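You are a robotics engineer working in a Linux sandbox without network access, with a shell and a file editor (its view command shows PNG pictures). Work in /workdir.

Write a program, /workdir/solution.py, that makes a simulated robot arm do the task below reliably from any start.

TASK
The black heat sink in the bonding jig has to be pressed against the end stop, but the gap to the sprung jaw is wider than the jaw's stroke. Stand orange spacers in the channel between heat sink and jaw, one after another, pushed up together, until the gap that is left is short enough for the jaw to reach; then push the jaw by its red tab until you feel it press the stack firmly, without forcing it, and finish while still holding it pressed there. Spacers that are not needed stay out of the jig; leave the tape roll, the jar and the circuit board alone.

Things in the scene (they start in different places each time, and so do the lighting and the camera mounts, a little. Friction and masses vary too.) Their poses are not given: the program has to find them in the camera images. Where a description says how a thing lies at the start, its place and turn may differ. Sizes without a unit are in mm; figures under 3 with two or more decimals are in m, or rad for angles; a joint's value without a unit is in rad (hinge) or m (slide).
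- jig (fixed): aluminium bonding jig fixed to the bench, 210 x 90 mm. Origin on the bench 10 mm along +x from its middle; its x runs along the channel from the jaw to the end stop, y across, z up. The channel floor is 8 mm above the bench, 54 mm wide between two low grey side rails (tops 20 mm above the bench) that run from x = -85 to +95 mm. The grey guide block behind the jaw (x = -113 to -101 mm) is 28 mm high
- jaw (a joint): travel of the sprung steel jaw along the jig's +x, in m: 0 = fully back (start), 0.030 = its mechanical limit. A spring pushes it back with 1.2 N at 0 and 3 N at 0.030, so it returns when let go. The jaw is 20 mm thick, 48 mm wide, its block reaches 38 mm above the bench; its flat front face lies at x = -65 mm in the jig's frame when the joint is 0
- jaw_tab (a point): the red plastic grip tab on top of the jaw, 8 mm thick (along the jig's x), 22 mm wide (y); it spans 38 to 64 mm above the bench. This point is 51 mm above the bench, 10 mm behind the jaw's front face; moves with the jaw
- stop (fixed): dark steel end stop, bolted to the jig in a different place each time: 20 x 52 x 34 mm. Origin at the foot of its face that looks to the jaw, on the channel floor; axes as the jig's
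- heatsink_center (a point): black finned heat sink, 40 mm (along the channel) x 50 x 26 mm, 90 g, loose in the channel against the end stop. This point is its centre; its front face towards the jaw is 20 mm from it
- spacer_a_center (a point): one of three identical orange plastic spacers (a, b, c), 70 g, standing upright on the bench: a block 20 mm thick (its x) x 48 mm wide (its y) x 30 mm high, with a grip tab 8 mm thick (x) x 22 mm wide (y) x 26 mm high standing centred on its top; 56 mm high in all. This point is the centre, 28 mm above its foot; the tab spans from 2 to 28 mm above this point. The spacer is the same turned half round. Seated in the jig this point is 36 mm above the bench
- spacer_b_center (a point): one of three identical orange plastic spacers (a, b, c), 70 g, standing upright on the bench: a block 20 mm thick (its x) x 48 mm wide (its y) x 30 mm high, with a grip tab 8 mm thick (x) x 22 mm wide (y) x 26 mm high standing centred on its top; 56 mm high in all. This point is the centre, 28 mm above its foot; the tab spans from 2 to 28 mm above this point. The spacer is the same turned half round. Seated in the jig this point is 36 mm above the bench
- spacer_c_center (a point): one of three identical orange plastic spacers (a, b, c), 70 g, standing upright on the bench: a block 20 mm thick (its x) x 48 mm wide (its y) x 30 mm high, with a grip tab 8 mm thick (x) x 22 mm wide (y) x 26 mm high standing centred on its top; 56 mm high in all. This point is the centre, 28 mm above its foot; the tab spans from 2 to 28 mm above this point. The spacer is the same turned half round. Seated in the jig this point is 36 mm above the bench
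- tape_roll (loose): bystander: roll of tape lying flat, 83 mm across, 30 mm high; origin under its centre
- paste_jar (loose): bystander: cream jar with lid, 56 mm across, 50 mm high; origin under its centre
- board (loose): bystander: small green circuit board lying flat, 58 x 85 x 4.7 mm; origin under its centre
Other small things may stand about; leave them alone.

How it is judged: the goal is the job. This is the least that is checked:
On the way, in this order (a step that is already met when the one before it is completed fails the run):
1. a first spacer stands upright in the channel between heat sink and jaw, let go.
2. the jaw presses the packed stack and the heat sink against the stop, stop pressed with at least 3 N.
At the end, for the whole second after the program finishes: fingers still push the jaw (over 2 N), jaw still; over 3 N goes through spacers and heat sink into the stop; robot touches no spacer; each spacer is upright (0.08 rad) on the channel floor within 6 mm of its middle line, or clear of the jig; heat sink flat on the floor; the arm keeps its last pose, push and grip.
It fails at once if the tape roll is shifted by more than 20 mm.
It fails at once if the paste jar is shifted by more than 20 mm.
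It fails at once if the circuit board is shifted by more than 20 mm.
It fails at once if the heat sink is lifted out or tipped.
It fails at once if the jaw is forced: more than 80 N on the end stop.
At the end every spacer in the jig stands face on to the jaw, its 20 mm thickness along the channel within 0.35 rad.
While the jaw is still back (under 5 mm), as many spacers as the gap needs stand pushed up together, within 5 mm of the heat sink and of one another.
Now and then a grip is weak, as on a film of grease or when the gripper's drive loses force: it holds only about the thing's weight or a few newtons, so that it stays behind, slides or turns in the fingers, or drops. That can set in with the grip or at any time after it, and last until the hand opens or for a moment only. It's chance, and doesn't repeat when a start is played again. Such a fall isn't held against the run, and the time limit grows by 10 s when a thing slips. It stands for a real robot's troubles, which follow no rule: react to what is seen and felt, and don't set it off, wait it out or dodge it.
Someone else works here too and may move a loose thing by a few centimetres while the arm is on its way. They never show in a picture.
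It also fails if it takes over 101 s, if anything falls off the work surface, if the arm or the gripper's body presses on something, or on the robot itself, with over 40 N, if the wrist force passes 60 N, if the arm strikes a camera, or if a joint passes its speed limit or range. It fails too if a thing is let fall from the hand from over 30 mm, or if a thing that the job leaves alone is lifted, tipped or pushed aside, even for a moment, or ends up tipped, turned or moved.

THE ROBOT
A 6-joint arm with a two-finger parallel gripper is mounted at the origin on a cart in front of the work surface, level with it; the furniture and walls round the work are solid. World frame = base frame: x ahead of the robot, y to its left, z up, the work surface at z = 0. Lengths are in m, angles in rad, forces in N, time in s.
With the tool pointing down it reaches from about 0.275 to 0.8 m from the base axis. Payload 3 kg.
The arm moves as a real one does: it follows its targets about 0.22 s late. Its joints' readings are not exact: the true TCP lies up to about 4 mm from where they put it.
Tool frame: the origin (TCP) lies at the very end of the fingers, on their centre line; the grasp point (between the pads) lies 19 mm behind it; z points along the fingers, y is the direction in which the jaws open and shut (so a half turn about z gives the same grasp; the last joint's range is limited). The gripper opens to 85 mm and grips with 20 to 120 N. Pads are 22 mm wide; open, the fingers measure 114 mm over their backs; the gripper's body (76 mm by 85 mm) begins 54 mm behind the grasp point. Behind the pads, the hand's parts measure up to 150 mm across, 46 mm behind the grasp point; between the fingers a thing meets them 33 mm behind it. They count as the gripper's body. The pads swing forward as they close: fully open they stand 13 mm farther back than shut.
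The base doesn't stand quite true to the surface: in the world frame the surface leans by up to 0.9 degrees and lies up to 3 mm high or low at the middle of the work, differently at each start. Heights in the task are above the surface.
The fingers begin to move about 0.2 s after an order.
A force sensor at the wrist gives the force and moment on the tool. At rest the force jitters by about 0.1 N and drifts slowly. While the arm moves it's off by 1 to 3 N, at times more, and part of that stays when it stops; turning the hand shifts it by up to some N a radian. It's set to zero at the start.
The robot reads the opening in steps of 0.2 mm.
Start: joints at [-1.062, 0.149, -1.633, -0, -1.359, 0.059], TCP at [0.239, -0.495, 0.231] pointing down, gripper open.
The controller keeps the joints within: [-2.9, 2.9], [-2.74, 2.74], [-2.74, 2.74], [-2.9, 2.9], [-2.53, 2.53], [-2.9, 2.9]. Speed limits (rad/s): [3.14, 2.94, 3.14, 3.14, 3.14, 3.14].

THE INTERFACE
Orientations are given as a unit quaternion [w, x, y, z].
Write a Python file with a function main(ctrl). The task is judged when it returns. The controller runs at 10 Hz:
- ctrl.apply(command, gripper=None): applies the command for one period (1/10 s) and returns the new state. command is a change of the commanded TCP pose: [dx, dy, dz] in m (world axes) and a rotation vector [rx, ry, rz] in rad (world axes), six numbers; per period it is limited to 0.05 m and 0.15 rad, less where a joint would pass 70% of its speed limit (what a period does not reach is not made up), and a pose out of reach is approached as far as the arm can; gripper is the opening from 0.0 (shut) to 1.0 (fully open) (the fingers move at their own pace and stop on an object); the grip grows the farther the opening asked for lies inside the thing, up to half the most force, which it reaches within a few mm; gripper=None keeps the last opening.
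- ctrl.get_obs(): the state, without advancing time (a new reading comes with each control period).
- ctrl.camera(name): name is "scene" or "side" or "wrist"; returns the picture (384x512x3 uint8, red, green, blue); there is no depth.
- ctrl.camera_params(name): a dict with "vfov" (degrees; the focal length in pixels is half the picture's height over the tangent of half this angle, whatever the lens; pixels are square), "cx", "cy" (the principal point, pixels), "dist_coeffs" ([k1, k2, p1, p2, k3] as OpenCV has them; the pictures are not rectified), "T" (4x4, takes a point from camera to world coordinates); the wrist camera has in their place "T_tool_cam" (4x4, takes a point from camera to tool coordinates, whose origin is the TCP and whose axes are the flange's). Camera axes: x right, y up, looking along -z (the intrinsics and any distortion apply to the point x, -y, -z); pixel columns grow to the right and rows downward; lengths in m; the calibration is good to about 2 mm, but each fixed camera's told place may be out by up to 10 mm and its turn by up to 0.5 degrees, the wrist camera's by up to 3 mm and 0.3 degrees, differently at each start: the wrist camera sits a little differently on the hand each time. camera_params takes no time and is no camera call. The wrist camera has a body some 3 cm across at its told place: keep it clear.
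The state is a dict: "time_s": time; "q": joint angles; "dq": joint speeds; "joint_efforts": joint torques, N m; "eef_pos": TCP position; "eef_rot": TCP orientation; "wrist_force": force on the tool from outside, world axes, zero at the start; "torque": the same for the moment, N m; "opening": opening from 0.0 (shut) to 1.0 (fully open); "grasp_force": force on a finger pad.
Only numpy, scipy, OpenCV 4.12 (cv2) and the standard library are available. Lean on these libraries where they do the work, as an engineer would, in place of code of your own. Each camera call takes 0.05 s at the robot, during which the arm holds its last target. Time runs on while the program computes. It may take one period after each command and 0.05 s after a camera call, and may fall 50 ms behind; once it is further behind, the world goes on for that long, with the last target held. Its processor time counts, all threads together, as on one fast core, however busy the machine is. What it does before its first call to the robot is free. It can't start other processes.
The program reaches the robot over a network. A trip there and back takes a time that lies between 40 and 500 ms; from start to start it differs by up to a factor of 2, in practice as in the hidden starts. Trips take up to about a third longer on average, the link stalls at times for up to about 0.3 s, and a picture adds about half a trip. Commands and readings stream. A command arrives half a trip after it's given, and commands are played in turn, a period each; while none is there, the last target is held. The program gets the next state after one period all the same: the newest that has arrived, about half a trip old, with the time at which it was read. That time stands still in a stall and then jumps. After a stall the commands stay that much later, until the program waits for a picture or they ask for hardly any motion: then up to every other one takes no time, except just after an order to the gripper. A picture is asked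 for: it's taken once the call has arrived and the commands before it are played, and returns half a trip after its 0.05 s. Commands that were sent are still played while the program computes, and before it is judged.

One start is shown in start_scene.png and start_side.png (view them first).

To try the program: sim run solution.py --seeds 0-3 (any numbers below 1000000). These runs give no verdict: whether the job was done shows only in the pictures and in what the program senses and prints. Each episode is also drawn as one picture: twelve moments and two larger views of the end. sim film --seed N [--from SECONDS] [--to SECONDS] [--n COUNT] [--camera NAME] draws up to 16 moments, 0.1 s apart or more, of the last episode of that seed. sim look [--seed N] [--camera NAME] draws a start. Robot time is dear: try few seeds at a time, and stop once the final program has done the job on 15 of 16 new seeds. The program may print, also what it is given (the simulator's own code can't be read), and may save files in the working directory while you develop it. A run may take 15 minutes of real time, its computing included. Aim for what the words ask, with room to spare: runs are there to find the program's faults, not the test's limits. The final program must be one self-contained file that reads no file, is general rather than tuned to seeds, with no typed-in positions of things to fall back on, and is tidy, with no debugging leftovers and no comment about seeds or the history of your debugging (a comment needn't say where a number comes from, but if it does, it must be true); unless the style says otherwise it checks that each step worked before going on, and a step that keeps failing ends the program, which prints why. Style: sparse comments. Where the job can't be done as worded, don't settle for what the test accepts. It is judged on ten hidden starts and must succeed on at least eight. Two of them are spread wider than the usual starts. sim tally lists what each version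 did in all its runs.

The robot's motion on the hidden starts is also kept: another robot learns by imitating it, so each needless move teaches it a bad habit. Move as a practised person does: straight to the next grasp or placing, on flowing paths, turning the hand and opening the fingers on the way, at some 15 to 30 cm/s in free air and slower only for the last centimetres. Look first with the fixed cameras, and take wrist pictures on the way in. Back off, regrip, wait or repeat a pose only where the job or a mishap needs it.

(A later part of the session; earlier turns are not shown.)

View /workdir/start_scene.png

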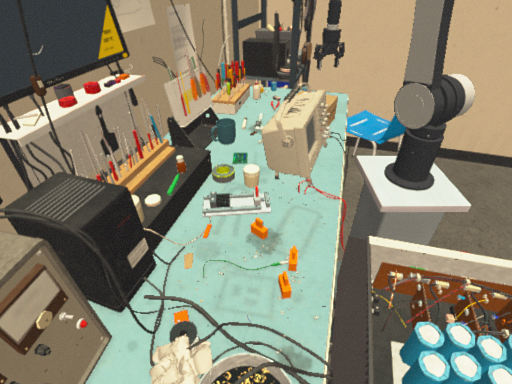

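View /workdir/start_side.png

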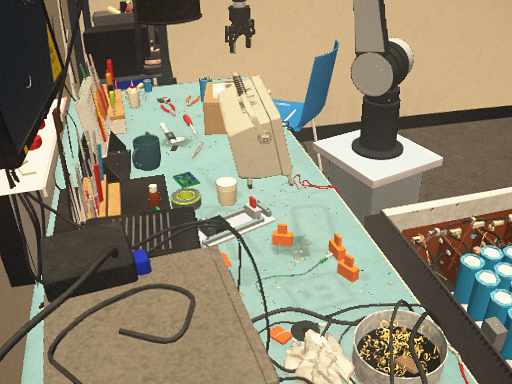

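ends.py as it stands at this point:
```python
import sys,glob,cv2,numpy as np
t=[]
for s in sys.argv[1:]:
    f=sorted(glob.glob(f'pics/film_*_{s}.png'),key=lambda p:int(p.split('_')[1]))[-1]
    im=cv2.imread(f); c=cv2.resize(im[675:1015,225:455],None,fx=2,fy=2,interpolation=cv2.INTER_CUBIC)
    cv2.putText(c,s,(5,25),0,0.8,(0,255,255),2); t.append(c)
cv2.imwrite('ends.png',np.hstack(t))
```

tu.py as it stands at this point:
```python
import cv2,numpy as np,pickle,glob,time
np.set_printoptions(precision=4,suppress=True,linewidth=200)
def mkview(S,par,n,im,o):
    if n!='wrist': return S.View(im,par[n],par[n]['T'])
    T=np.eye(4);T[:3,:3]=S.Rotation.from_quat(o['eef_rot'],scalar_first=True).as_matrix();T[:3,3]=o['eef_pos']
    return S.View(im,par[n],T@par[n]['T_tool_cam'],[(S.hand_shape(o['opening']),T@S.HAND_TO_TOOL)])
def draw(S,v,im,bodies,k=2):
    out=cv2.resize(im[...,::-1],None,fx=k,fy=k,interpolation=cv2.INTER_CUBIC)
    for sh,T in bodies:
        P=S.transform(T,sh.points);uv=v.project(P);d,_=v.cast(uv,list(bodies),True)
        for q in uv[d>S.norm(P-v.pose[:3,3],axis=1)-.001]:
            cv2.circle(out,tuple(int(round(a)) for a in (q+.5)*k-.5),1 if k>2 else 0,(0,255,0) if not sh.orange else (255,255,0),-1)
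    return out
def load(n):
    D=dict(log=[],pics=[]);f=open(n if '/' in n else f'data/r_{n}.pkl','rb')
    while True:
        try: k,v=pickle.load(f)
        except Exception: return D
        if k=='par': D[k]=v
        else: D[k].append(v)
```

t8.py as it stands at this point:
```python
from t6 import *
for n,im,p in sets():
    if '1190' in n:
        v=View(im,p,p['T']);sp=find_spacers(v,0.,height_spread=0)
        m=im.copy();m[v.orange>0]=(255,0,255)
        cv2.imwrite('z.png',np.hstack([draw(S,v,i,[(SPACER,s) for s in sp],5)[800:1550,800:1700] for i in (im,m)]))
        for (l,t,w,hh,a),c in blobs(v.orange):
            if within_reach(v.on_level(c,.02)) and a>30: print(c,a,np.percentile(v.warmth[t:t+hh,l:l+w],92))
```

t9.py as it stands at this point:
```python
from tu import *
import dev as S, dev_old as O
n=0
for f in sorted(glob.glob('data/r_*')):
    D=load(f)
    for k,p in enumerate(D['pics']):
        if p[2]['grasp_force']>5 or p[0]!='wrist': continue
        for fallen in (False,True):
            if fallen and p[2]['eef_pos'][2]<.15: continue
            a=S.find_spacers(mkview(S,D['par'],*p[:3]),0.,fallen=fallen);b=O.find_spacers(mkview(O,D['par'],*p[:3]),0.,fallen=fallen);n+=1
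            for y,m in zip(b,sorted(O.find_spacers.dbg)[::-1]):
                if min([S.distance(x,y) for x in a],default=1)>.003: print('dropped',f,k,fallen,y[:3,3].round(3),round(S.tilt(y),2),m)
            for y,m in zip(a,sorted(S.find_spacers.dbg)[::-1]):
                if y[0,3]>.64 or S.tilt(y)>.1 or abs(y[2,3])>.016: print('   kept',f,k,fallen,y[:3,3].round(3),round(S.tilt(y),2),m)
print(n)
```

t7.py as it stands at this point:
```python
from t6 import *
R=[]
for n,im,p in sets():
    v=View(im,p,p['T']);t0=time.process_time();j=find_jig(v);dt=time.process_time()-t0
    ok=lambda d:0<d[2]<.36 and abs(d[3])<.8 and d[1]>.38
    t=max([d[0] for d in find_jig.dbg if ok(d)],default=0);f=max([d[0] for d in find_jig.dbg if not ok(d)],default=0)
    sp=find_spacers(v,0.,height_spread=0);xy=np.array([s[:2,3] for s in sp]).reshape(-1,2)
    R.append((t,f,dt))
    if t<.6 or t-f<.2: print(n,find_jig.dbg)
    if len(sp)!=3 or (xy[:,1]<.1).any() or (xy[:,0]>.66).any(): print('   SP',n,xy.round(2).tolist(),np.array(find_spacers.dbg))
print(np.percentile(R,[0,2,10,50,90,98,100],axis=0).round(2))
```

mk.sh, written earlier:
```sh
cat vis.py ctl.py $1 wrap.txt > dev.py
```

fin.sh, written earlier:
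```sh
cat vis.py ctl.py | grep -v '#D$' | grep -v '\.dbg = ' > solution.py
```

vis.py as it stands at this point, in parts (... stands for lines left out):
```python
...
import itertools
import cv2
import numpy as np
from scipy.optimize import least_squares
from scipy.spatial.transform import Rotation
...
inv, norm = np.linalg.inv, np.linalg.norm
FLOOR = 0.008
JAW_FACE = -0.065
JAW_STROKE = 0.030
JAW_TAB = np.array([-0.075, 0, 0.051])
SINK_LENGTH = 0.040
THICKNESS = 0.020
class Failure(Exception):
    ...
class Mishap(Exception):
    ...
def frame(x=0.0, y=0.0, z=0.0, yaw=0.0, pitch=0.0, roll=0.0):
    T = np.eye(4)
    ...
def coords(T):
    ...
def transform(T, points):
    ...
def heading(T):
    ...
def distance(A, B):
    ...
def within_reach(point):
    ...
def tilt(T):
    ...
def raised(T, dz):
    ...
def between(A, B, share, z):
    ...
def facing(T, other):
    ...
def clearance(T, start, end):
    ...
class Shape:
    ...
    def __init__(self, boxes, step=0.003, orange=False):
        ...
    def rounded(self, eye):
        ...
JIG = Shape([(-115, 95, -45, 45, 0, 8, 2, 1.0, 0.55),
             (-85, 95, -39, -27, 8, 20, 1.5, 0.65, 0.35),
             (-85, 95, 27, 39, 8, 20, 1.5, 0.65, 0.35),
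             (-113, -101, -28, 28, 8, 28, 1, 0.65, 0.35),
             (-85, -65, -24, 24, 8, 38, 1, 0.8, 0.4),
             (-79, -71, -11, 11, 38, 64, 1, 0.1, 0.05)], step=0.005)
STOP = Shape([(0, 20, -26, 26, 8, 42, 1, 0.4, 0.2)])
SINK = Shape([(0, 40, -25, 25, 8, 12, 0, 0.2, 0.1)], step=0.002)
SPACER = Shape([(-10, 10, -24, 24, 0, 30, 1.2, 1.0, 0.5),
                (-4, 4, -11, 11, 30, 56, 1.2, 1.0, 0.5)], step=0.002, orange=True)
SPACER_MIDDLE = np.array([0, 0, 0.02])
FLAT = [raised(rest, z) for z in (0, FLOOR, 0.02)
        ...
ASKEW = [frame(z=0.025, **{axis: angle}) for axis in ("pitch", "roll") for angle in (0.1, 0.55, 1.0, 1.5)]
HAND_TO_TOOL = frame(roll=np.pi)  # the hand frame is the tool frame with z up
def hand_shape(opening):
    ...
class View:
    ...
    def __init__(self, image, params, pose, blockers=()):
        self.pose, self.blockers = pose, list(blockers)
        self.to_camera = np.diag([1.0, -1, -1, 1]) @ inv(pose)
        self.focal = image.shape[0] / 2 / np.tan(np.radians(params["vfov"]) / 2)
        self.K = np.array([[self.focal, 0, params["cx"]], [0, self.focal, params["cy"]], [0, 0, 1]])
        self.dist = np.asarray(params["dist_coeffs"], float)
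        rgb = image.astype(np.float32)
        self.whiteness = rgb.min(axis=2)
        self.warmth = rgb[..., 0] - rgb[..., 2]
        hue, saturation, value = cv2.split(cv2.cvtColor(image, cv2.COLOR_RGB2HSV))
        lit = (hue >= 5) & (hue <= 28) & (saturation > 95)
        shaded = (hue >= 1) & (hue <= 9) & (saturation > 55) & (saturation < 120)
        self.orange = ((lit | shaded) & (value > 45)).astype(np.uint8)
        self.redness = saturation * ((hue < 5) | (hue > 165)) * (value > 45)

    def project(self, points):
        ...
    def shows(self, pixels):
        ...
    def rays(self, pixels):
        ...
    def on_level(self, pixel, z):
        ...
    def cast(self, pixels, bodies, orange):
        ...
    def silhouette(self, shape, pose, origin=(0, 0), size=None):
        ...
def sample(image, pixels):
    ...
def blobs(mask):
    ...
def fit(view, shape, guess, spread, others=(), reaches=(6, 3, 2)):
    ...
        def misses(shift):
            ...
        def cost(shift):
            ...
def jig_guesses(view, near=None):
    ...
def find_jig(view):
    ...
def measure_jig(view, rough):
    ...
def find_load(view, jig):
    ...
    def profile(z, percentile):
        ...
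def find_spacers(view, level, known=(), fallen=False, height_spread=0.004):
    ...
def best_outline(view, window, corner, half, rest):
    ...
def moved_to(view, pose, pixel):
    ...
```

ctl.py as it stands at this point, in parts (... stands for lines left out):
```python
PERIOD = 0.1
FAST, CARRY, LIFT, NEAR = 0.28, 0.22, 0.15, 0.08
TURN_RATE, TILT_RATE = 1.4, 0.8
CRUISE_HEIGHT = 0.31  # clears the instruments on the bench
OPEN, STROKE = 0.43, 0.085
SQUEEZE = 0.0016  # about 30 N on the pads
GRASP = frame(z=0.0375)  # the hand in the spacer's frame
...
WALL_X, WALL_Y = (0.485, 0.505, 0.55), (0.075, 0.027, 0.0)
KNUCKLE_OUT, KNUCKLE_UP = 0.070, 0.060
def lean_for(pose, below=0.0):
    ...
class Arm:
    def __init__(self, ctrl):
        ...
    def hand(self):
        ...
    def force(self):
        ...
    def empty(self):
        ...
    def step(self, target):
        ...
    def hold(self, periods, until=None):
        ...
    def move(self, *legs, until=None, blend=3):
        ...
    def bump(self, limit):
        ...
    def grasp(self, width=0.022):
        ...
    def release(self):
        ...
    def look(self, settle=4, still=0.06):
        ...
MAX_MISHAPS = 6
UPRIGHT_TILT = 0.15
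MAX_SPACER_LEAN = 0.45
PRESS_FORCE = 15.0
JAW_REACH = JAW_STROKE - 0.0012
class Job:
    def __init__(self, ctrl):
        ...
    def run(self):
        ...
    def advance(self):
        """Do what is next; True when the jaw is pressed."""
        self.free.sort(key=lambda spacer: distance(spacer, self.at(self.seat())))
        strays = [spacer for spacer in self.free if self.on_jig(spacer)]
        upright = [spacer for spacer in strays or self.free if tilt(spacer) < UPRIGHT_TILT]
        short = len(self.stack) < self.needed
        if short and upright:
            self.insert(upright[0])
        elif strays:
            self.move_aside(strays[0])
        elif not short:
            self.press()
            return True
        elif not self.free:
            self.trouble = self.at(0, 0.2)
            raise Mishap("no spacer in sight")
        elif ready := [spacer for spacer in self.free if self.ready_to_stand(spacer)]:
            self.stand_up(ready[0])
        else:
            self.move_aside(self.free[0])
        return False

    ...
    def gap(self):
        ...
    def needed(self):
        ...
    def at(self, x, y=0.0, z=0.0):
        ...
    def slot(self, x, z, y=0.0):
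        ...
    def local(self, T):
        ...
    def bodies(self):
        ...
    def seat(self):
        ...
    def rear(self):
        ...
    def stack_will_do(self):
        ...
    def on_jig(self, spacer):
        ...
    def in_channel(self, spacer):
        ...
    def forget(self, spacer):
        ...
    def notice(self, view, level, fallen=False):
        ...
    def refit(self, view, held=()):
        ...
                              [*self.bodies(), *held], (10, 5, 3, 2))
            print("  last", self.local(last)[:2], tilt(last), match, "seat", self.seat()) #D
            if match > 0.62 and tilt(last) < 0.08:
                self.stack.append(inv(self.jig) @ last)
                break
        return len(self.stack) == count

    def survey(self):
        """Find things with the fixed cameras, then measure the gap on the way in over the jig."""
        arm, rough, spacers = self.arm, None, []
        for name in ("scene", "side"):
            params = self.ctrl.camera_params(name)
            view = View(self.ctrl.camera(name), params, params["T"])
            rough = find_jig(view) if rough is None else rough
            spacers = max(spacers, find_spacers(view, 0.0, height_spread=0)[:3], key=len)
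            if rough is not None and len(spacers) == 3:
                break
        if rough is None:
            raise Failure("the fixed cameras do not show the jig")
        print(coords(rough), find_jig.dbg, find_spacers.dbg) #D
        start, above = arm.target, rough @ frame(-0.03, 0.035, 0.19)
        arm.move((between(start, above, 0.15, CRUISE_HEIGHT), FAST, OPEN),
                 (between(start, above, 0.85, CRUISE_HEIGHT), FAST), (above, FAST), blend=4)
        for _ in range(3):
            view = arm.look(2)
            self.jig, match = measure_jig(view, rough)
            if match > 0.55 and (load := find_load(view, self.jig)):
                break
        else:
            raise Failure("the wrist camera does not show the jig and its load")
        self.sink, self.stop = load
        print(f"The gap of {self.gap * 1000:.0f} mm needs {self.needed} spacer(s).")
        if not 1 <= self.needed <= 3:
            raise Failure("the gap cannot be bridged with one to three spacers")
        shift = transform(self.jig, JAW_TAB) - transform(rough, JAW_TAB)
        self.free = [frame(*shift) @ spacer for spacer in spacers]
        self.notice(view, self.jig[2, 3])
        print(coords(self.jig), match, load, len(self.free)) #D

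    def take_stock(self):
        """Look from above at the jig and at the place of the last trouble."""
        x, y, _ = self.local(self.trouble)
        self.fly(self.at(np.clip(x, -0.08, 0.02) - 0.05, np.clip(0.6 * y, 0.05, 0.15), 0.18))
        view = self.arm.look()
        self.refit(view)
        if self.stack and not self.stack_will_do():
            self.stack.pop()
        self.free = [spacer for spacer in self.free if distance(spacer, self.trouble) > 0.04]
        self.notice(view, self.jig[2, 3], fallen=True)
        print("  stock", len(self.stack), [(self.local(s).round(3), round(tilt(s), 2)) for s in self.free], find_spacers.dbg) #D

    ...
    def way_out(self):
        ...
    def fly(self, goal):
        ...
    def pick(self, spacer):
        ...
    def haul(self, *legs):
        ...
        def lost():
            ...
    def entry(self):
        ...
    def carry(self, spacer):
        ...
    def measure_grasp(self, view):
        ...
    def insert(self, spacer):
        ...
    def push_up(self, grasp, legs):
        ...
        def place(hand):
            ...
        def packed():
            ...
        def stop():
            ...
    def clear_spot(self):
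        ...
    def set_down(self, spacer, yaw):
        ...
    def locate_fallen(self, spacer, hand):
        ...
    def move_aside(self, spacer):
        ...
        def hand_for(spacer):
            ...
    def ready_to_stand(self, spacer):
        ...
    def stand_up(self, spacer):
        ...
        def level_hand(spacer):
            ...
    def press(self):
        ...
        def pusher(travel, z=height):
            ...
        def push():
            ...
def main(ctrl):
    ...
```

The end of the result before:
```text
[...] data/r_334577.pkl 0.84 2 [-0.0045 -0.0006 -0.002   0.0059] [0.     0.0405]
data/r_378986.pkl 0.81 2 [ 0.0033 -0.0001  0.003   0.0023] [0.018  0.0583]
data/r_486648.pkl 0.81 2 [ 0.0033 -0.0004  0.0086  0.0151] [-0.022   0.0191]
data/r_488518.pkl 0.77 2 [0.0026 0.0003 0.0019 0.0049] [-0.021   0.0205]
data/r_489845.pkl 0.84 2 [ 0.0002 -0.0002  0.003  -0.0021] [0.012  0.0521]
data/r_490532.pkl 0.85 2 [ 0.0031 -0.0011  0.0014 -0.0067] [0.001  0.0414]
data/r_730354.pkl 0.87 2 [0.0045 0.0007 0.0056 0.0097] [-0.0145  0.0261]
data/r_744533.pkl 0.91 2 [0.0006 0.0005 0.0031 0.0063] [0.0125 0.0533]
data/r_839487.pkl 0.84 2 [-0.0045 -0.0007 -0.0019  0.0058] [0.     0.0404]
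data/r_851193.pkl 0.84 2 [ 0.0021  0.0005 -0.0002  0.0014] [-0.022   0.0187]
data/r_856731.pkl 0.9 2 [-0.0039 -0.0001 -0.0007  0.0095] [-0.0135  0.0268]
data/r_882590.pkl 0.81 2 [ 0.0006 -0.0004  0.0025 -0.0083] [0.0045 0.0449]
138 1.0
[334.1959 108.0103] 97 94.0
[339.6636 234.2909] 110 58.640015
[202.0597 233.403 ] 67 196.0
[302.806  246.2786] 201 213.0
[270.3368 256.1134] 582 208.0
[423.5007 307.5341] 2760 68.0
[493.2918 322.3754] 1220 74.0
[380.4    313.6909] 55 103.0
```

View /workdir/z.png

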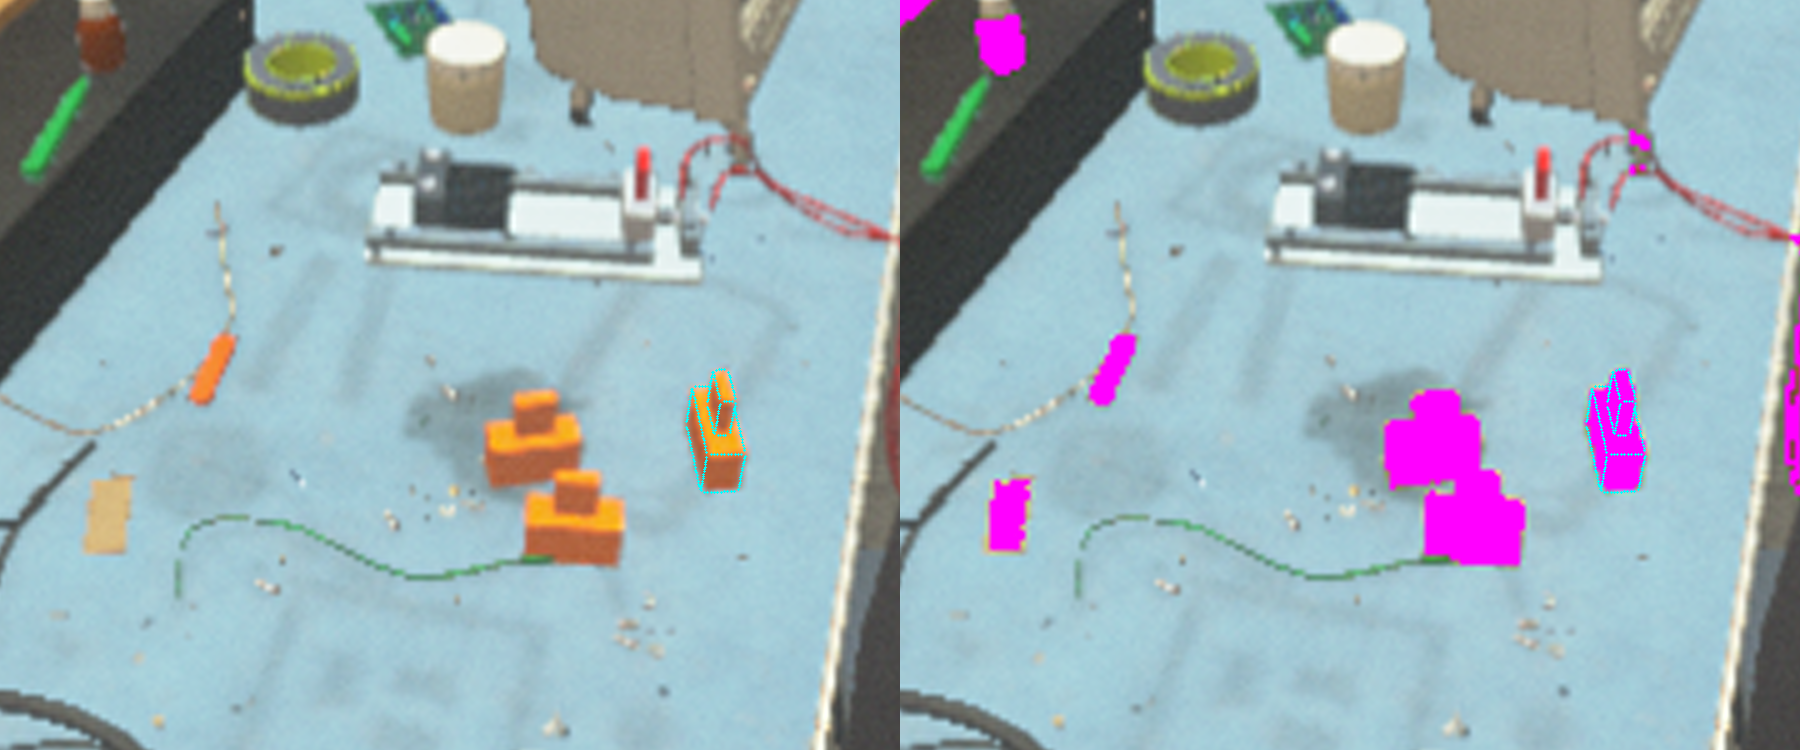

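```bash
cd /workdir && sh fin.sh && awk 'length>120' solution.py; sim run solution.py --seeds 509,600-602 | grep -v drawn && python3 ends.py 509 600 601 602
```

View /workdir/ends.png

```text
seed 509: ran (31.32 s, 1.43 s of it while the program computed)
  peaks (forces smoothed over 0.04 s; joint_speed as a share of its limit): {'wrist_N': 9.57, 'joint_speed': 0.44}
  printed:
    The gap of 82 mm needs 3 spacer(s).
    Mishap: the spacer is not standing where it was
    Mishap: no spacer in sight
    Mishap: no spacer in sight
    Mishap: no spacer in sight
    Mishap: no spacer in sight
    Mishap: no spacer in sight
    Mishap: no spacer in sight
    Stopped: too many mishaps, the last: no spacer in sight
seed 600: ran (18.56 s, 1.0 s of it while the program computed)
  peaks (forces smoothed over 0.04 s; joint_speed as a share of its limit): {'wrist_N': 20.79, 'joint_speed': 0.42}
  printed:
    The gap of 34 mm needs 1 spacer(s).
    Holding the jaw against the stack with 16 N.
seed 601: ran (37.38 s, 1.18 s of it while the program computed)
  peaks (forces smoothed over 0.04 s; joint_speed as a share of its limit): {'wrist_N': 20.87, 'joint_speed': 0.46}
  printed:
    The gap of 78 mm needs 3 spacer(s).
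    Holding the jaw against the stack with 16 N.
seed 602: ran (19.54 s, 0.85 s of it while the program computed)
  peaks (forces smoothed over 0.04 s; joint_speed as a share of its limit): {'wrist_N': 20.82, 'joint_speed': 0.51}
  printed:
    The gap of 31 mm needs 1 spacer(s).
    Holding the jaw against the stack with 16 N.
4 run
```

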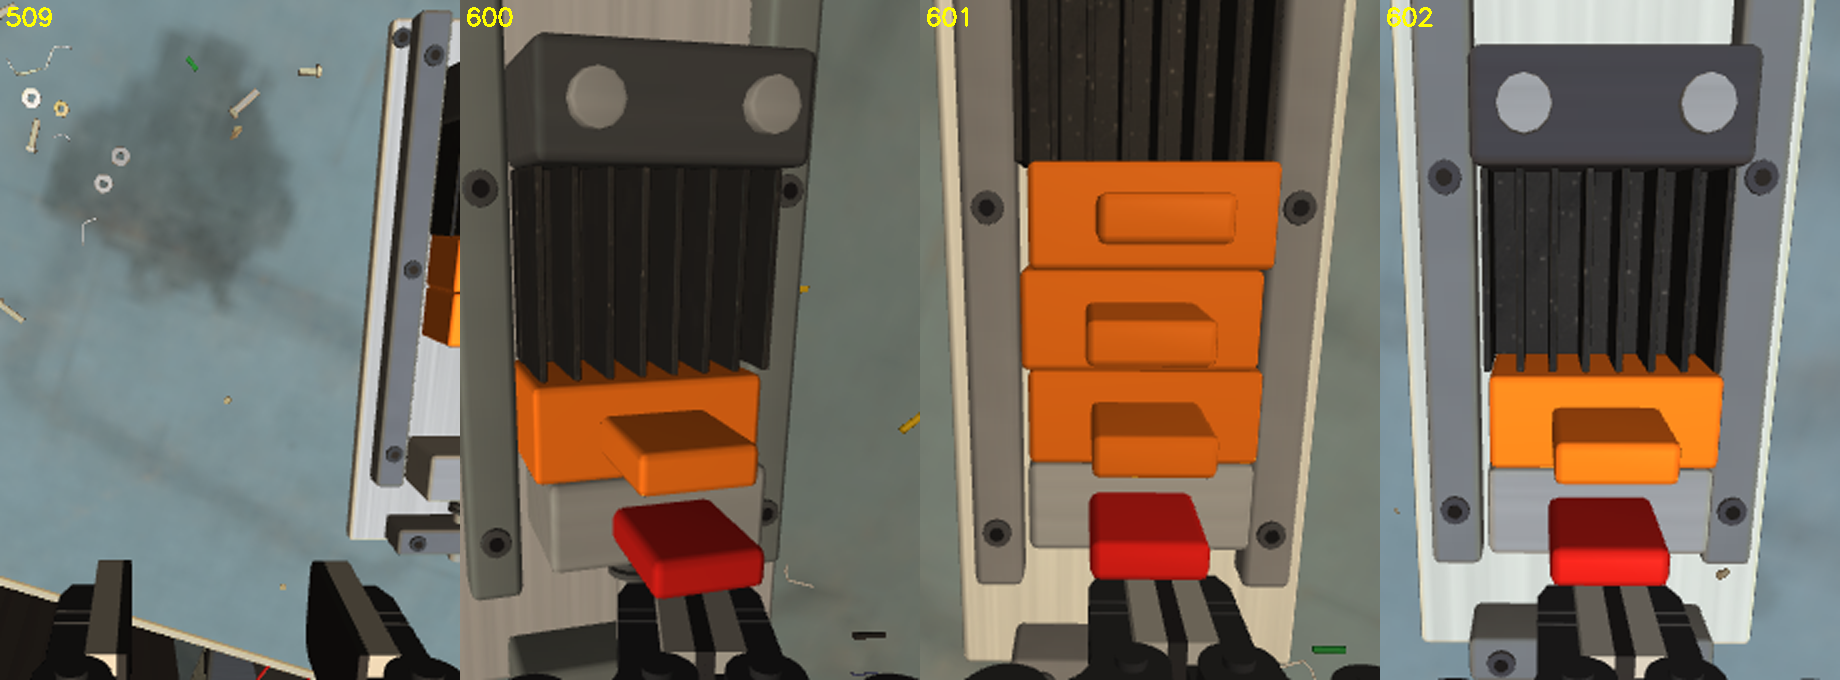

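```bash
cd /workdir && sim run dev.py --seeds 509 | sed 's/np.float64//g' | head -30; cat > t8.py <<'E'
from tu import *
import dev as S,os
f=sorted(glob.glob('data/r_*'),key=os.path.getmtime)[-1];D=load(f);o=[]
for p in D['pics'][:9]:
    v=mkview(S,D['par'],*p[:3]);sp=S.find_spacers(v,0.);o.append(draw(S,v,p[1],[(S.SPACER,s) for s in sp],1))
cv2.imwrite('z.png',np.vstack([np.hstack(o[i:i+3]) for i in (0,3,6)]))
E
python3 t8.py
```

View /workdir/z.png

```text
seed 509: ran (31.27 s, 1.42 s of it while the program computed)
  peaks (forces smoothed over 0.04 s; joint_speed as a share of its limit): {'wrist_N': 9.6, 'joint_speed': 0.44}
  printed:
    0.0 data/r_788466.pkl
    0.8 [0.498  0.1935 0.     0.075  0.     0.    ] [((0.89), (0.5), (0.19), (0.07))] [(0.89), (0.9), (0.98)]
    4.7 The gap of 82 mm needs 3 spacer(s).
    4.8 [ 0.4933  0.1874 -0.0004  0.0732  0.0035 -0.    ] 0.8159 ((0.017500000000000064), (0.05715551817956854)) 3
    6.3 spacer [ 0.5093  0.3137 -0.0025  0.8524] [(1.0), (0.99), (0.85)]
    6.3        [0.5082 0.3106 0.0011 0.881 ]
    7.8 grip 0.2472 29.5131 [-0.1647  0.8127  6.2616]
    9.9 held [ 0.0002 -0.0012  0.0373  0.0101 -0.0194 -0.0002] 0.9223 0 0
    10.0   refit [0.4918 0.1862 0.0006 0.0714] 0.7933
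    10.0   stop 0.0572 0.0587 0.9481
    12.1   seated [-0.0002 -0.0006  0.0023] 0.0194 [-3.234  -0.636  -0.2093] 29.122
    14.5 spacer [0.385  0.364  0.0024 1.454 ] [(0.85)]
    14.5        [0.3855 0.3627 0.0021 1.4417]
    16.0 grip 0.2472 30.1185 [-0.1693  0.5191  9.5801]
    18.5 held [ 0.0002 -0.0013  0.0366  0.0081 -0.0137 -0.0001] 0.8835 0 0
    18.6   refit [0.4921 0.1862 0.0008 0.0713] 0.8502
    18.6   last [ 0.0082 -0.0011] 0.0036 0.7727 seat 0.0087
    20.5   seated [-0.0006 -0.0007  0.0022] 0.0137 [-3.101  -0.8799 -0.3776] 29.5506
    23.1 Mishap: the spacer is not standing where it was
    25.0   refit [0.4914 0.1857 0.0011 0.0733] 0.8342
    25.0   last [-0.0116 -0.0016] 0.0065 0.9672 seat -0.0113
    25.0   stock 2 [] []
    25.0 Mishap: no spacer in sight
    26.1   refit [0.4922 0.1857 0.0008 0.0714] 0.8434
    26.1   last [-0.0117 -0.0019] 0.0115 0.9919 seat -0.0113
    26.1   stock 2 [] []
    26.1 Mishap: no spacer in sight
```

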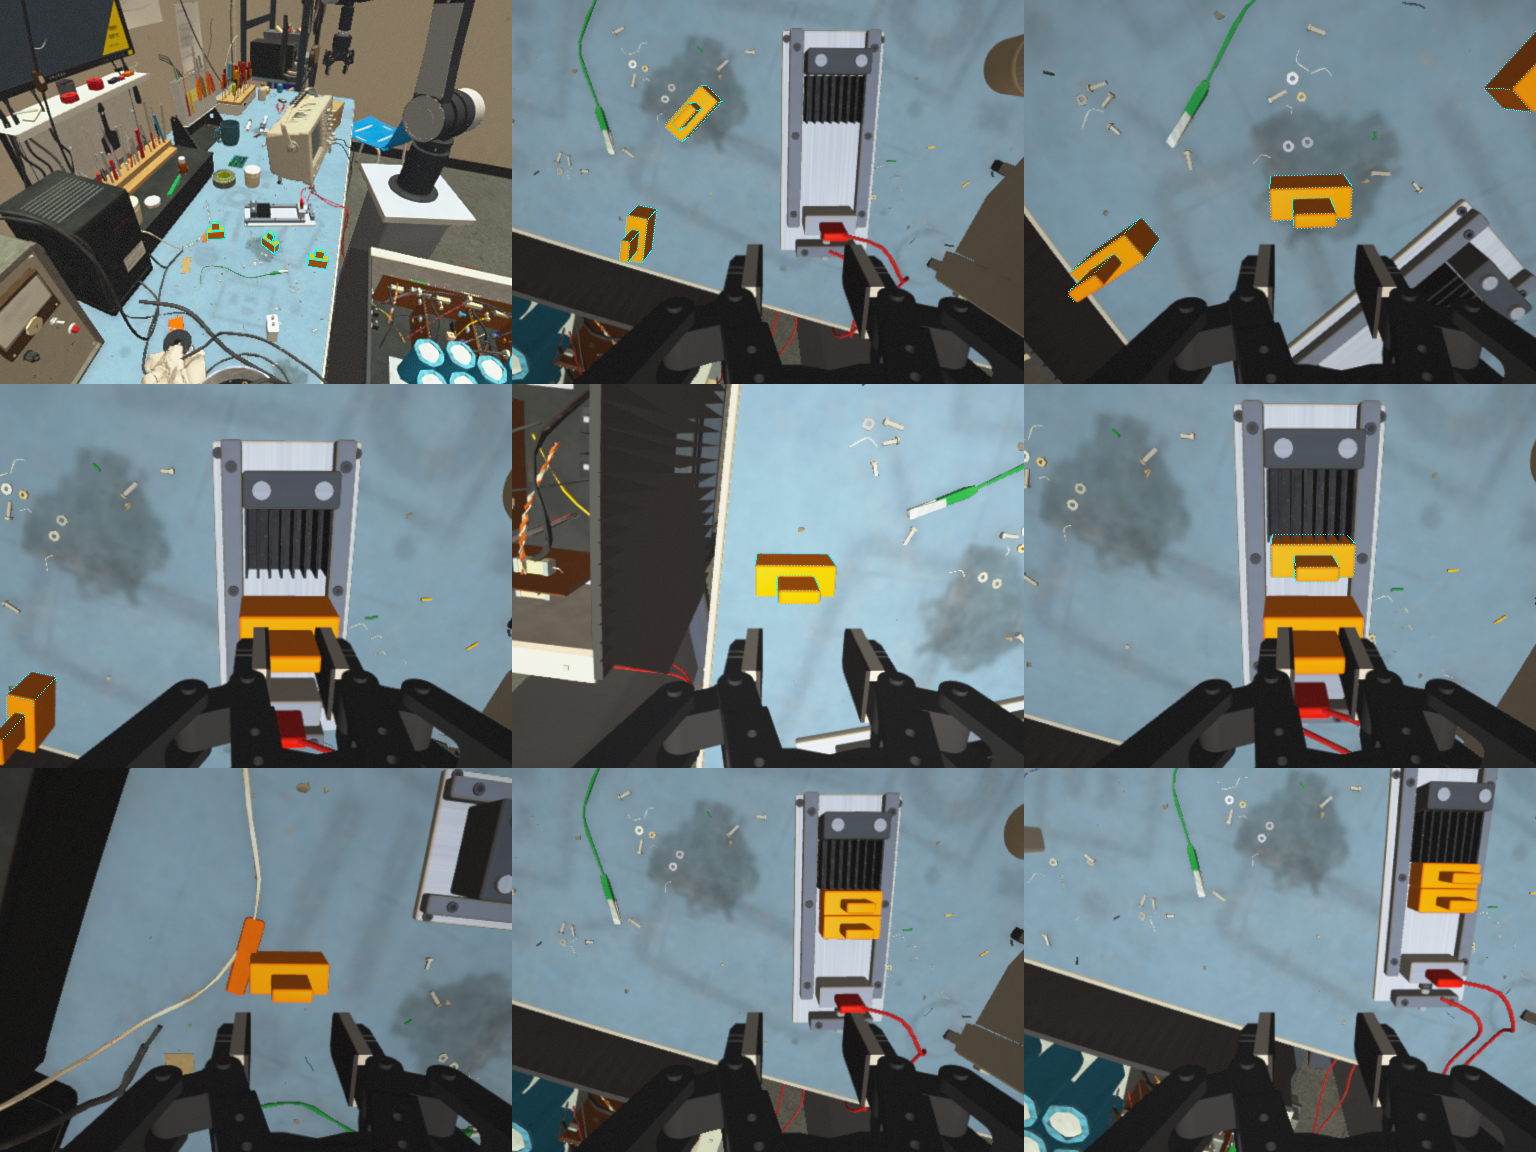

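```bash
cd /workdir && cat > t8.py <<'E'
from tu import *
import dev as S
D=load('788466');p=D['pics'][6];v=mkview(S,D['par'],*p[:3])
f0=S.fit
def f(*a,**k):
    r=f0(*a,**k);print(S.coords(a[2])[:4],S.coords(r[0])[:4],r[1]);return r
S.fit=f
S.find_spacers(v,0.002)
print(S.find_spacers(mkview(S,D['par'],*D['pics'][0][:3]),0.,height_spread=0) and '')
h=cv2.cvtColor(D['pics'][4][1],cv2.COLOR_RGB2HSV);print(h[190:216:3,250:320:8,0])
E
python3 t8.py; sed -n '/^def find_spacers/,/^def moved_to/p' vis.py
```

```text
[0.6687 0.2855 0.002  1.5708] [ 0.6691  0.2872 -0.0019  1.7332] 0.4046242774566474
[0.6646 0.2894 0.     1.5708] [0.6632 0.2902 0.     1.7254] 0.8949771689497716
[0.5138 0.3147 0.     0.7854] [0.514  0.3168 0.     0.8034] 0.9
[0.3925 0.3669 0.     1.309 ] [0.3935 0.3679 0.     1.4205] 0.9771689497716894

[[ 27  27  27  27  27  27  26  26  26]
 [ 27  27  17  14  14  14  14  26  26]
 [ 27  27  14  13  13  13  13  26  26]
 [ 27  27  14  14  14  13  13  26  26]
 [ 27  27  14  14  13  14  14  23  26]
 [ 27  27  15  13  14  14  13  15  26]
 [ 27  26  15  24  24  24  23  22  26]
 [ 25  25  17  27  27  27  26  25  25]
 [ 99  99   8  26  26  26  26  24 100]]
def find_spacers(view, level, known=(), fallen=False, height_spread=0.004):
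    """Poses of the spacers in view, best match first, leaving out those among the known bodies.

    Outlines of a spacer resting in each way are matched to the orange blobs, then fitted.
    """
    covered = np.zeros_like(view.orange)
    for shape, pose in known:
        if shape is SPACER:
            covered |= cv2.dilate(view.silhouette(SPACER, pose), None, iterations=2)
    orange = view.orange & ~covered
    for shape, pose in view.blockers:
        covered |= view.silhouette(shape, pose)
    evidence = np.where(orange, 1, covered - 1.0).astype(np.float32)
    flat = [0.005, 0.005, height_spread, 0.2, 0, 0], (6, 3, 2)
    searches = [(FLAT[:1], *flat)]
    if fallen:
        searches += [(FLAT[1:3], *flat), (FLAT[3:], *flat),
                     (ASKEW, [0.01, 0.01, 0.02, 0.2, 0.3, 0.3], (10, 6, 3, 2))]
    known, found = list(known), []
    for (left, top, width, height, area), centre in blobs(orange):
        spot = view.on_level(centre, level + 0.02)
        scale = view.focal / norm(spot - view.pose[:3, 3])
        vivid = np.percentile(view.warmth[top:top + height, left:left + width], 92) > 125
        if not (vivid and within_reach(spot) and area < 90e-4 * scale ** 2):
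            continue
        half = int(0.045 * scale)
        while (evidence[top:top + height, left:left + width] > 0).sum() > 5e-4 * scale ** 2:
            window = np.pad(evidence, half)[top:top + height + 2 * half, left:left + width + 2 * half]
            best_score, best = 0, None
            for rests, spread, reaches in searches:
                guesses = [best_outline(view, window, (left, top), half, raised(frame(yaw=yaw) @ rest, level))
                           for rest in rests for yaw in ((0, np.pi) if tilt(rest) else (0,))]
                for _, guess in sorted(guesses, key=lambda item: -item[0])[:8]:
                    pose, match = fit(view, SPACER, guess, spread, known, reaches)
                    inside = evidence[view.silhouette(SPACER, pose) > 0]
                    score = match * inside.sum() * (0.85 if rests is ASKEW else 1)
                    points = transform(pose, SPACER.points)
                    whole = view.shows(view.project(points)).mean() > 0.85
                    if (score > best_score and match > (0.55 if whole else 0.9)
                            and inside.sum() > 0.4 * len(inside) and points[:, 2].min() > level - 0.02):
                        best_score, best = score, (match, pose)
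                if best and best[0] > 0.85:
                    break
            if not best:
                break
            evidence[cv2.dilate(view.silhouette(SPACER, best[1]), None) > 0] = 0
            known.append((SPACER, best[1]))
            found.append(best)
    find_spacers.dbg = [round(f[0], 2) for f in found]
    return [pose for _, pose in sorted(found, key=lambda item: -item[0])]


def best_outline(view, window, corner, half, rest):
    """Best score and pose for a spacer resting so, over the window and half a turn."""
    centre = np.add(corner, np.array(window.shape[::-1]) // 2 - half)
    best = (-np.inf, None)
    for yaw in np.arange(0, np.pi, np.pi / 12):
        pose = moved_to(view, frame(yaw=yaw) @ rest, centre)
        outline = view.silhouette(SPACER, pose, centre - half, (2 * half + 1,) * 2).astype(np.float32)
        _, score, _, place = cv2.minMaxLoc(cv2.matchTemplate(window, outline, cv2.TM_CCORR))
        if score > best[0]:
            best = score, moved_to(view, pose, np.add(place, corner))
    return best


def moved_to(view, pose, pixel):
```

```bash
cd /workdir && cp dev.py dev_old.py && python3 - <<'E'
s=open('vis.py').read()
def r(a,b):
    global s
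    assert s.count(a)==1,a
    s=s.replace(a,b)
r('(hue <= 28)','(hue <= 30)')
r('''                guesses = [best_outline(view, window, (left, top), half, raised(frame(yaw=yaw) @ rest, level))
                           for rest in rests for yaw in ((0, np.pi) if tilt(rest) else (0,))]
''','''                poses = [raised(frame(yaw=yaw) @ rest, level)
                         for rest in rests for yaw in ((0, np.pi) if tilt(rest) else (0,))]
                guesses = [guess for pose in poses
                           for guess in outlines(view, window, (left, top), half, pose)[:max(5 // len(poses), 1)]]
''')
r('''                        best_score, best = score, (match, pose)
''','''                        best_score, best = score, (match, pose)
                        if match > 0.85 and len(poses) == 1:
                            break
''')
a=s.index('def best_outline');b=s.index('def moved_to')
s=s[:a]+'''def outlines(view, window, corner, half, rest):
    """Scores and poses for a spacer resting so, over the window and half a turn, best first."""
    centre, found = np.add(corner, np.array(window.shape[::-1]) // 2 - half), []
    for yaw in np.arange(0, np.pi, np.pi / 12):
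        pose = moved_to(view, frame(yaw=yaw) @ rest, centre)
        outline = view.silhouette(SPACER, pose, centre - half, (2 * half + 1,) * 2).astype(np.float32)
        _, score, _, place = cv2.minMaxLoc(cv2.matchTemplate(window, outline, cv2.TM_CCORR))
        found.append((score, moved_to(view, pose, np.add(place, corner))))
    return sorted(found, key=lambda item: -item[0])


'''+s[b:]
open('vis.py','w').write(s)
E
sh mk.sh; python3 t8.py | head -8
cat > t11.py <<'E'
from tu import *
import dev as S, dev_old as O
rng=np.random.default_rng(1);R=[]
for f in sorted(glob.glob('data/r_*')):
    D=load(f)
    for p in D['pics']:
        if p[0]!='wrist' or p[2]['grasp_force']>5 or not .07<p[2]['eef_pos'][2]<.095 or p[2]['opening']<.3: continue
        v=mkview(O,D['par'],*p[:3]);h=v.blockers[0][1];sp=[s for s in O.find_spacers(v,0.) if S.distance(s,h)<.04]
        if not sp: continue
        t=sp[0];sil=v.silhouette(O.SPACER,t)
        for _ in range(4):
            a=rng.uniform(0,6.3);P=t@S.frame(.018*np.cos(a),.03*np.sin(a),0,rng.uniform(0,3.2))
            q=v.project(S.transform(P,np.array([[-.025,-.006,0],[.025,-.006,0],[.025,.006,0],[-.025,.006,0]])))
            im=p[1].copy();cv2.fillConvexPoly(im,q.round().astype(np.int32),(215,105,20),cv2.LINE_AA);im[sil>0]=p[1][sil>0]
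            row=[]
            for M in (O,S):
                t0=time.process_time();g=M.find_spacers(mkview(M,D['par'],'wrist',im,p[2]),t[2,3]+rng.uniform(-.003,.003));dt=time.process_time()-t0
                d=sorted(S.distance(x,t) for x in g if S.distance(x,t)<.07 and (S.distance(x,t)<.03))
                row+=[len(d)==1 and d[0]<.002,len(d)==0,dt]
            R.append(row)
print(len(R),np.mean(R,0))
E
python3 t11.py
```

```text
[0.6687 0.2855 0.002  1.5708] [ 0.6691  0.2872 -0.0019  1.7332] 0.4046242774566474
[0.6618 0.2851 0.002  1.8326] [ 0.6598  0.2861 -0.0024  1.72  ] 0.8702702702702703
[0.6844 0.2815 0.002  0.    ] [ 0.6845  0.2809  0.0045 -0.111 ] 0.4065934065934066
[0.6708 0.2845 0.002  1.5708] [ 0.6692  0.2875 -0.0009  1.7213] 0.44155844155844154
[0.6702 0.2844 0.002  1.309 ] [ 0.6716  0.2917 -0.0149  1.465 ] 0.6132075471698113
[0.6855 0.2823 0.002  0.2618] [0.6876 0.2822 0.0004 0.0944] 0.23809523809523808
[0.6716 0.2833 0.002  1.0472] [ 0.6733  0.2852 -0.0073  1.2551] 0.3119266055045872
[0.6646 0.2894 0.     1.5708] [0.6632 0.2902 0.     1.7254] 0.8949771689497716
184 [0.9728 0.0272 0.0852 0.9946 0.0054 0.1157]
```

```bash
cd /workdir && python3 - <<'E'
s=open('ctl.py').read()
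def r(a,b):
    global s
    assert s.count(a)==1,a
    s=s.replace(a,b)
r('''        elif not self.free:
            self.trouble = self.at(0, 0.2)
            raise Mishap("no spacer in sight")
''','''        elif not self.free:
            self.search()
''')
r('''        for name in ("scene", "side"):
            params = self.ctrl.camera_params(name)
            view = View(self.ctrl.camera(name), params, params["T"])
''','''        for view in self.fixed_views():
''')
r('''    def survey(self):
''','''    def fixed_views(self):
        for name in ("scene", "side"):
            params = self.ctrl.camera_params(name)
            yield View(self.ctrl.camera(name), params, params["T"])

    def survey(self):
''')
r('''    def take_stock(self):
''','''    def search(self):
        """Find spacers that were lost track of with the fixed cameras."""
        for view in self.fixed_views():
            seen = find_spacers(view, self.jig[2, 3], height_spread=0)
            self.free = [spacer for spacer in seen if not self.on_jig(spacer)]
            print("  search", [self.local(s).round(3) for s in seen], len(self.free)) #D
            if self.free:
                return
        self.trouble = self.at(0, 0.2)
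        raise Mishap("no spacer in sight")

    def take_stock(self):
''')
open('ctl.py','w').write(s)
E
sh mk.sh; python3 - <<'E'
from tu import *
import dev as S
D=load('788466');v=mkview(S,D['par'],*D['pics'][6][:3])
for l in (-.003,0,.002,.005): print([S.coords(s)[:4] for s in S.find_spacers(v,l)],S.find_spacers.dbg)
E
python3 t9.py; python3 t7.py | sed 's/np.float64//g' | cut -c1-200 | grep -v '^looks'
```

```text
[array([ 0.6598,  0.2862, -0.0026,  1.7196])] [np.float64(0.87)]
[array([ 0.6598,  0.2861, -0.0024,  1.7199])] [np.float64(0.87)]
[array([ 0.6598,  0.2861, -0.0024,  1.72  ])] [np.float64(0.87)]
[array([ 0.6598,  0.2861, -0.0023,  1.7199])] [np.float64(0.87)]
   kept data/r_102986.pkl 4 False [ 0.649  0.299 -0.001] 0.0 1.0
   kept data/r_125186.pkl 4 True [0.51  0.226 0.015] 0.31 0.97
   kept data/r_126831.pkl 9 True [0.421 0.391 0.01 ] 1.57 0.95
   kept data/r_126831.pkl 11 True [0.48  0.422 0.009] 1.57 0.96
   kept data/r_378986.pkl 4 True [0.547 0.16  0.014] 1.57 0.85
dropped data/r_378986.pkl 11 True [0.536 0.154 0.007] 0.67 0.64
   kept data/r_378986.pkl 11 True [0.443 0.35  0.007] 1.57 0.83
   kept data/r_744533.pkl 9 True [0.519 0.213 0.015] 0.59 0.94
   kept data/r_744533.pkl 9 True [0.421 0.394 0.01 ] 1.57 0.85
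   kept data/r_788466.pkl 2 False [ 0.662  0.279 -0.007] 0.0 1.0
   kept data/r_788466.pkl 6 False [ 0.66   0.286 -0.002] 0.0 0.87
   kept data/r_788466.pkl 7 True [0.472 0.179 0.01 ] 0.74 0.68
   kept data/r_856731.pkl 2 False [0.653 0.297 0.003] 0.0 0.91
   kept data/r_856731.pkl 4 False [0.649 0.298 0.   ] 0.0 1.0
163
212side [((0.17), (0.46), (-0.53), (-1.88)), ((0.18), (0.46), (-0.53), (-1.88)), ((0.27), (0.42), (0.17), (-0.26)), ((0.12), (0.45), (-0.53), (1.9)), ((0.12), (0.45), (-0.53), (1.89)), ((0.27), (0.42)
   SP looks/scene_1076.png [[0.47, 0.39], [0.5, 0.3], [0.67, 0.26]] [0.89 0.89 0.95]
   SP looks/scene_1162.png [[0.48, 0.39], [0.67, 0.29], [0.44, 0.46]] [0.92 0.95 0.92]
   SP looks/scene_1224.png [[0.66, 0.34], [0.49, 0.48], [0.56, 0.31]] [0.92 0.94 0.93]
   SP looks/scene_359.png [[0.46, 0.32], [0.68, 0.25], [0.62, 0.28]] [0.85 0.77 0.96]
[[0.27 0.   0.12]
 [0.63 0.   0.2 ]
 [0.72 0.   0.27]
 [0.84 0.   0.41]
 [0.89 0.   0.54]
 [0.9  0.41 0.63]
 [0.92 0.46 0.78]]
```

```bash
cd /workdir && cat > inj5.py <<'E'

_ins=Job.insert
def _insert(self,s):
    _ins(self,s)
    if len(self.stack)==2 and self.free and not hasattr(self,'wiped'):
        self.wiped=1;self.free=[];self.trouble=self.at(0,.2);raise Mishap("injected")
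Job.insert=_insert
E
sh mk.sh inj5.py; cp dev.py d5.py; sh mk.sh; sim run d5.py --seeds 509 | sed 's/np.float64//g' | tail -16; python3 ends.py 509
```

```text
    43.2   search [array([0.18 , 0.091, 0.001])] 1
    45.2 Mishap: the spacer is not standing where it was
    47.2   refit [0.491  0.1866 0.0011 0.0775] 0.9192
    47.2   last [-0.0116 -0.0013] 0.0076 0.9516 seat -0.0113
    47.2   stock 2 [] []
    47.5   search [array([0.18 , 0.091, 0.001])] 1
    49.6 spacer [0.663  0.2914 0.0011 1.7238] [(0.81)]
    49.6        [ 0.6622  0.2832 -0.0029 -1.3893]
    51.2 grip 0.2472 31.0903 [0.0207 0.0747 6.0916]
    53.9 held [ 0.0013 -0.0009  0.0348  0.0162 -0.0262 -0.0004] 0.9775 0 0
    53.9   refit [0.4925 0.1861 0.0007 0.0719] 0.8438
    53.9   last [-0.0122 -0.0012] 0.0036 0.9307 seat -0.0113
    55.9   seated [ 0.0003 -0.0004  0.0028] 0.0262 [-0.9341 -0.7076 -0.2083] 26.9918
    56.2 Stopped: the spacers cannot be put in order
seed 509 drawn, picture: /workdir/pics/film_69_509.png
1 run
```

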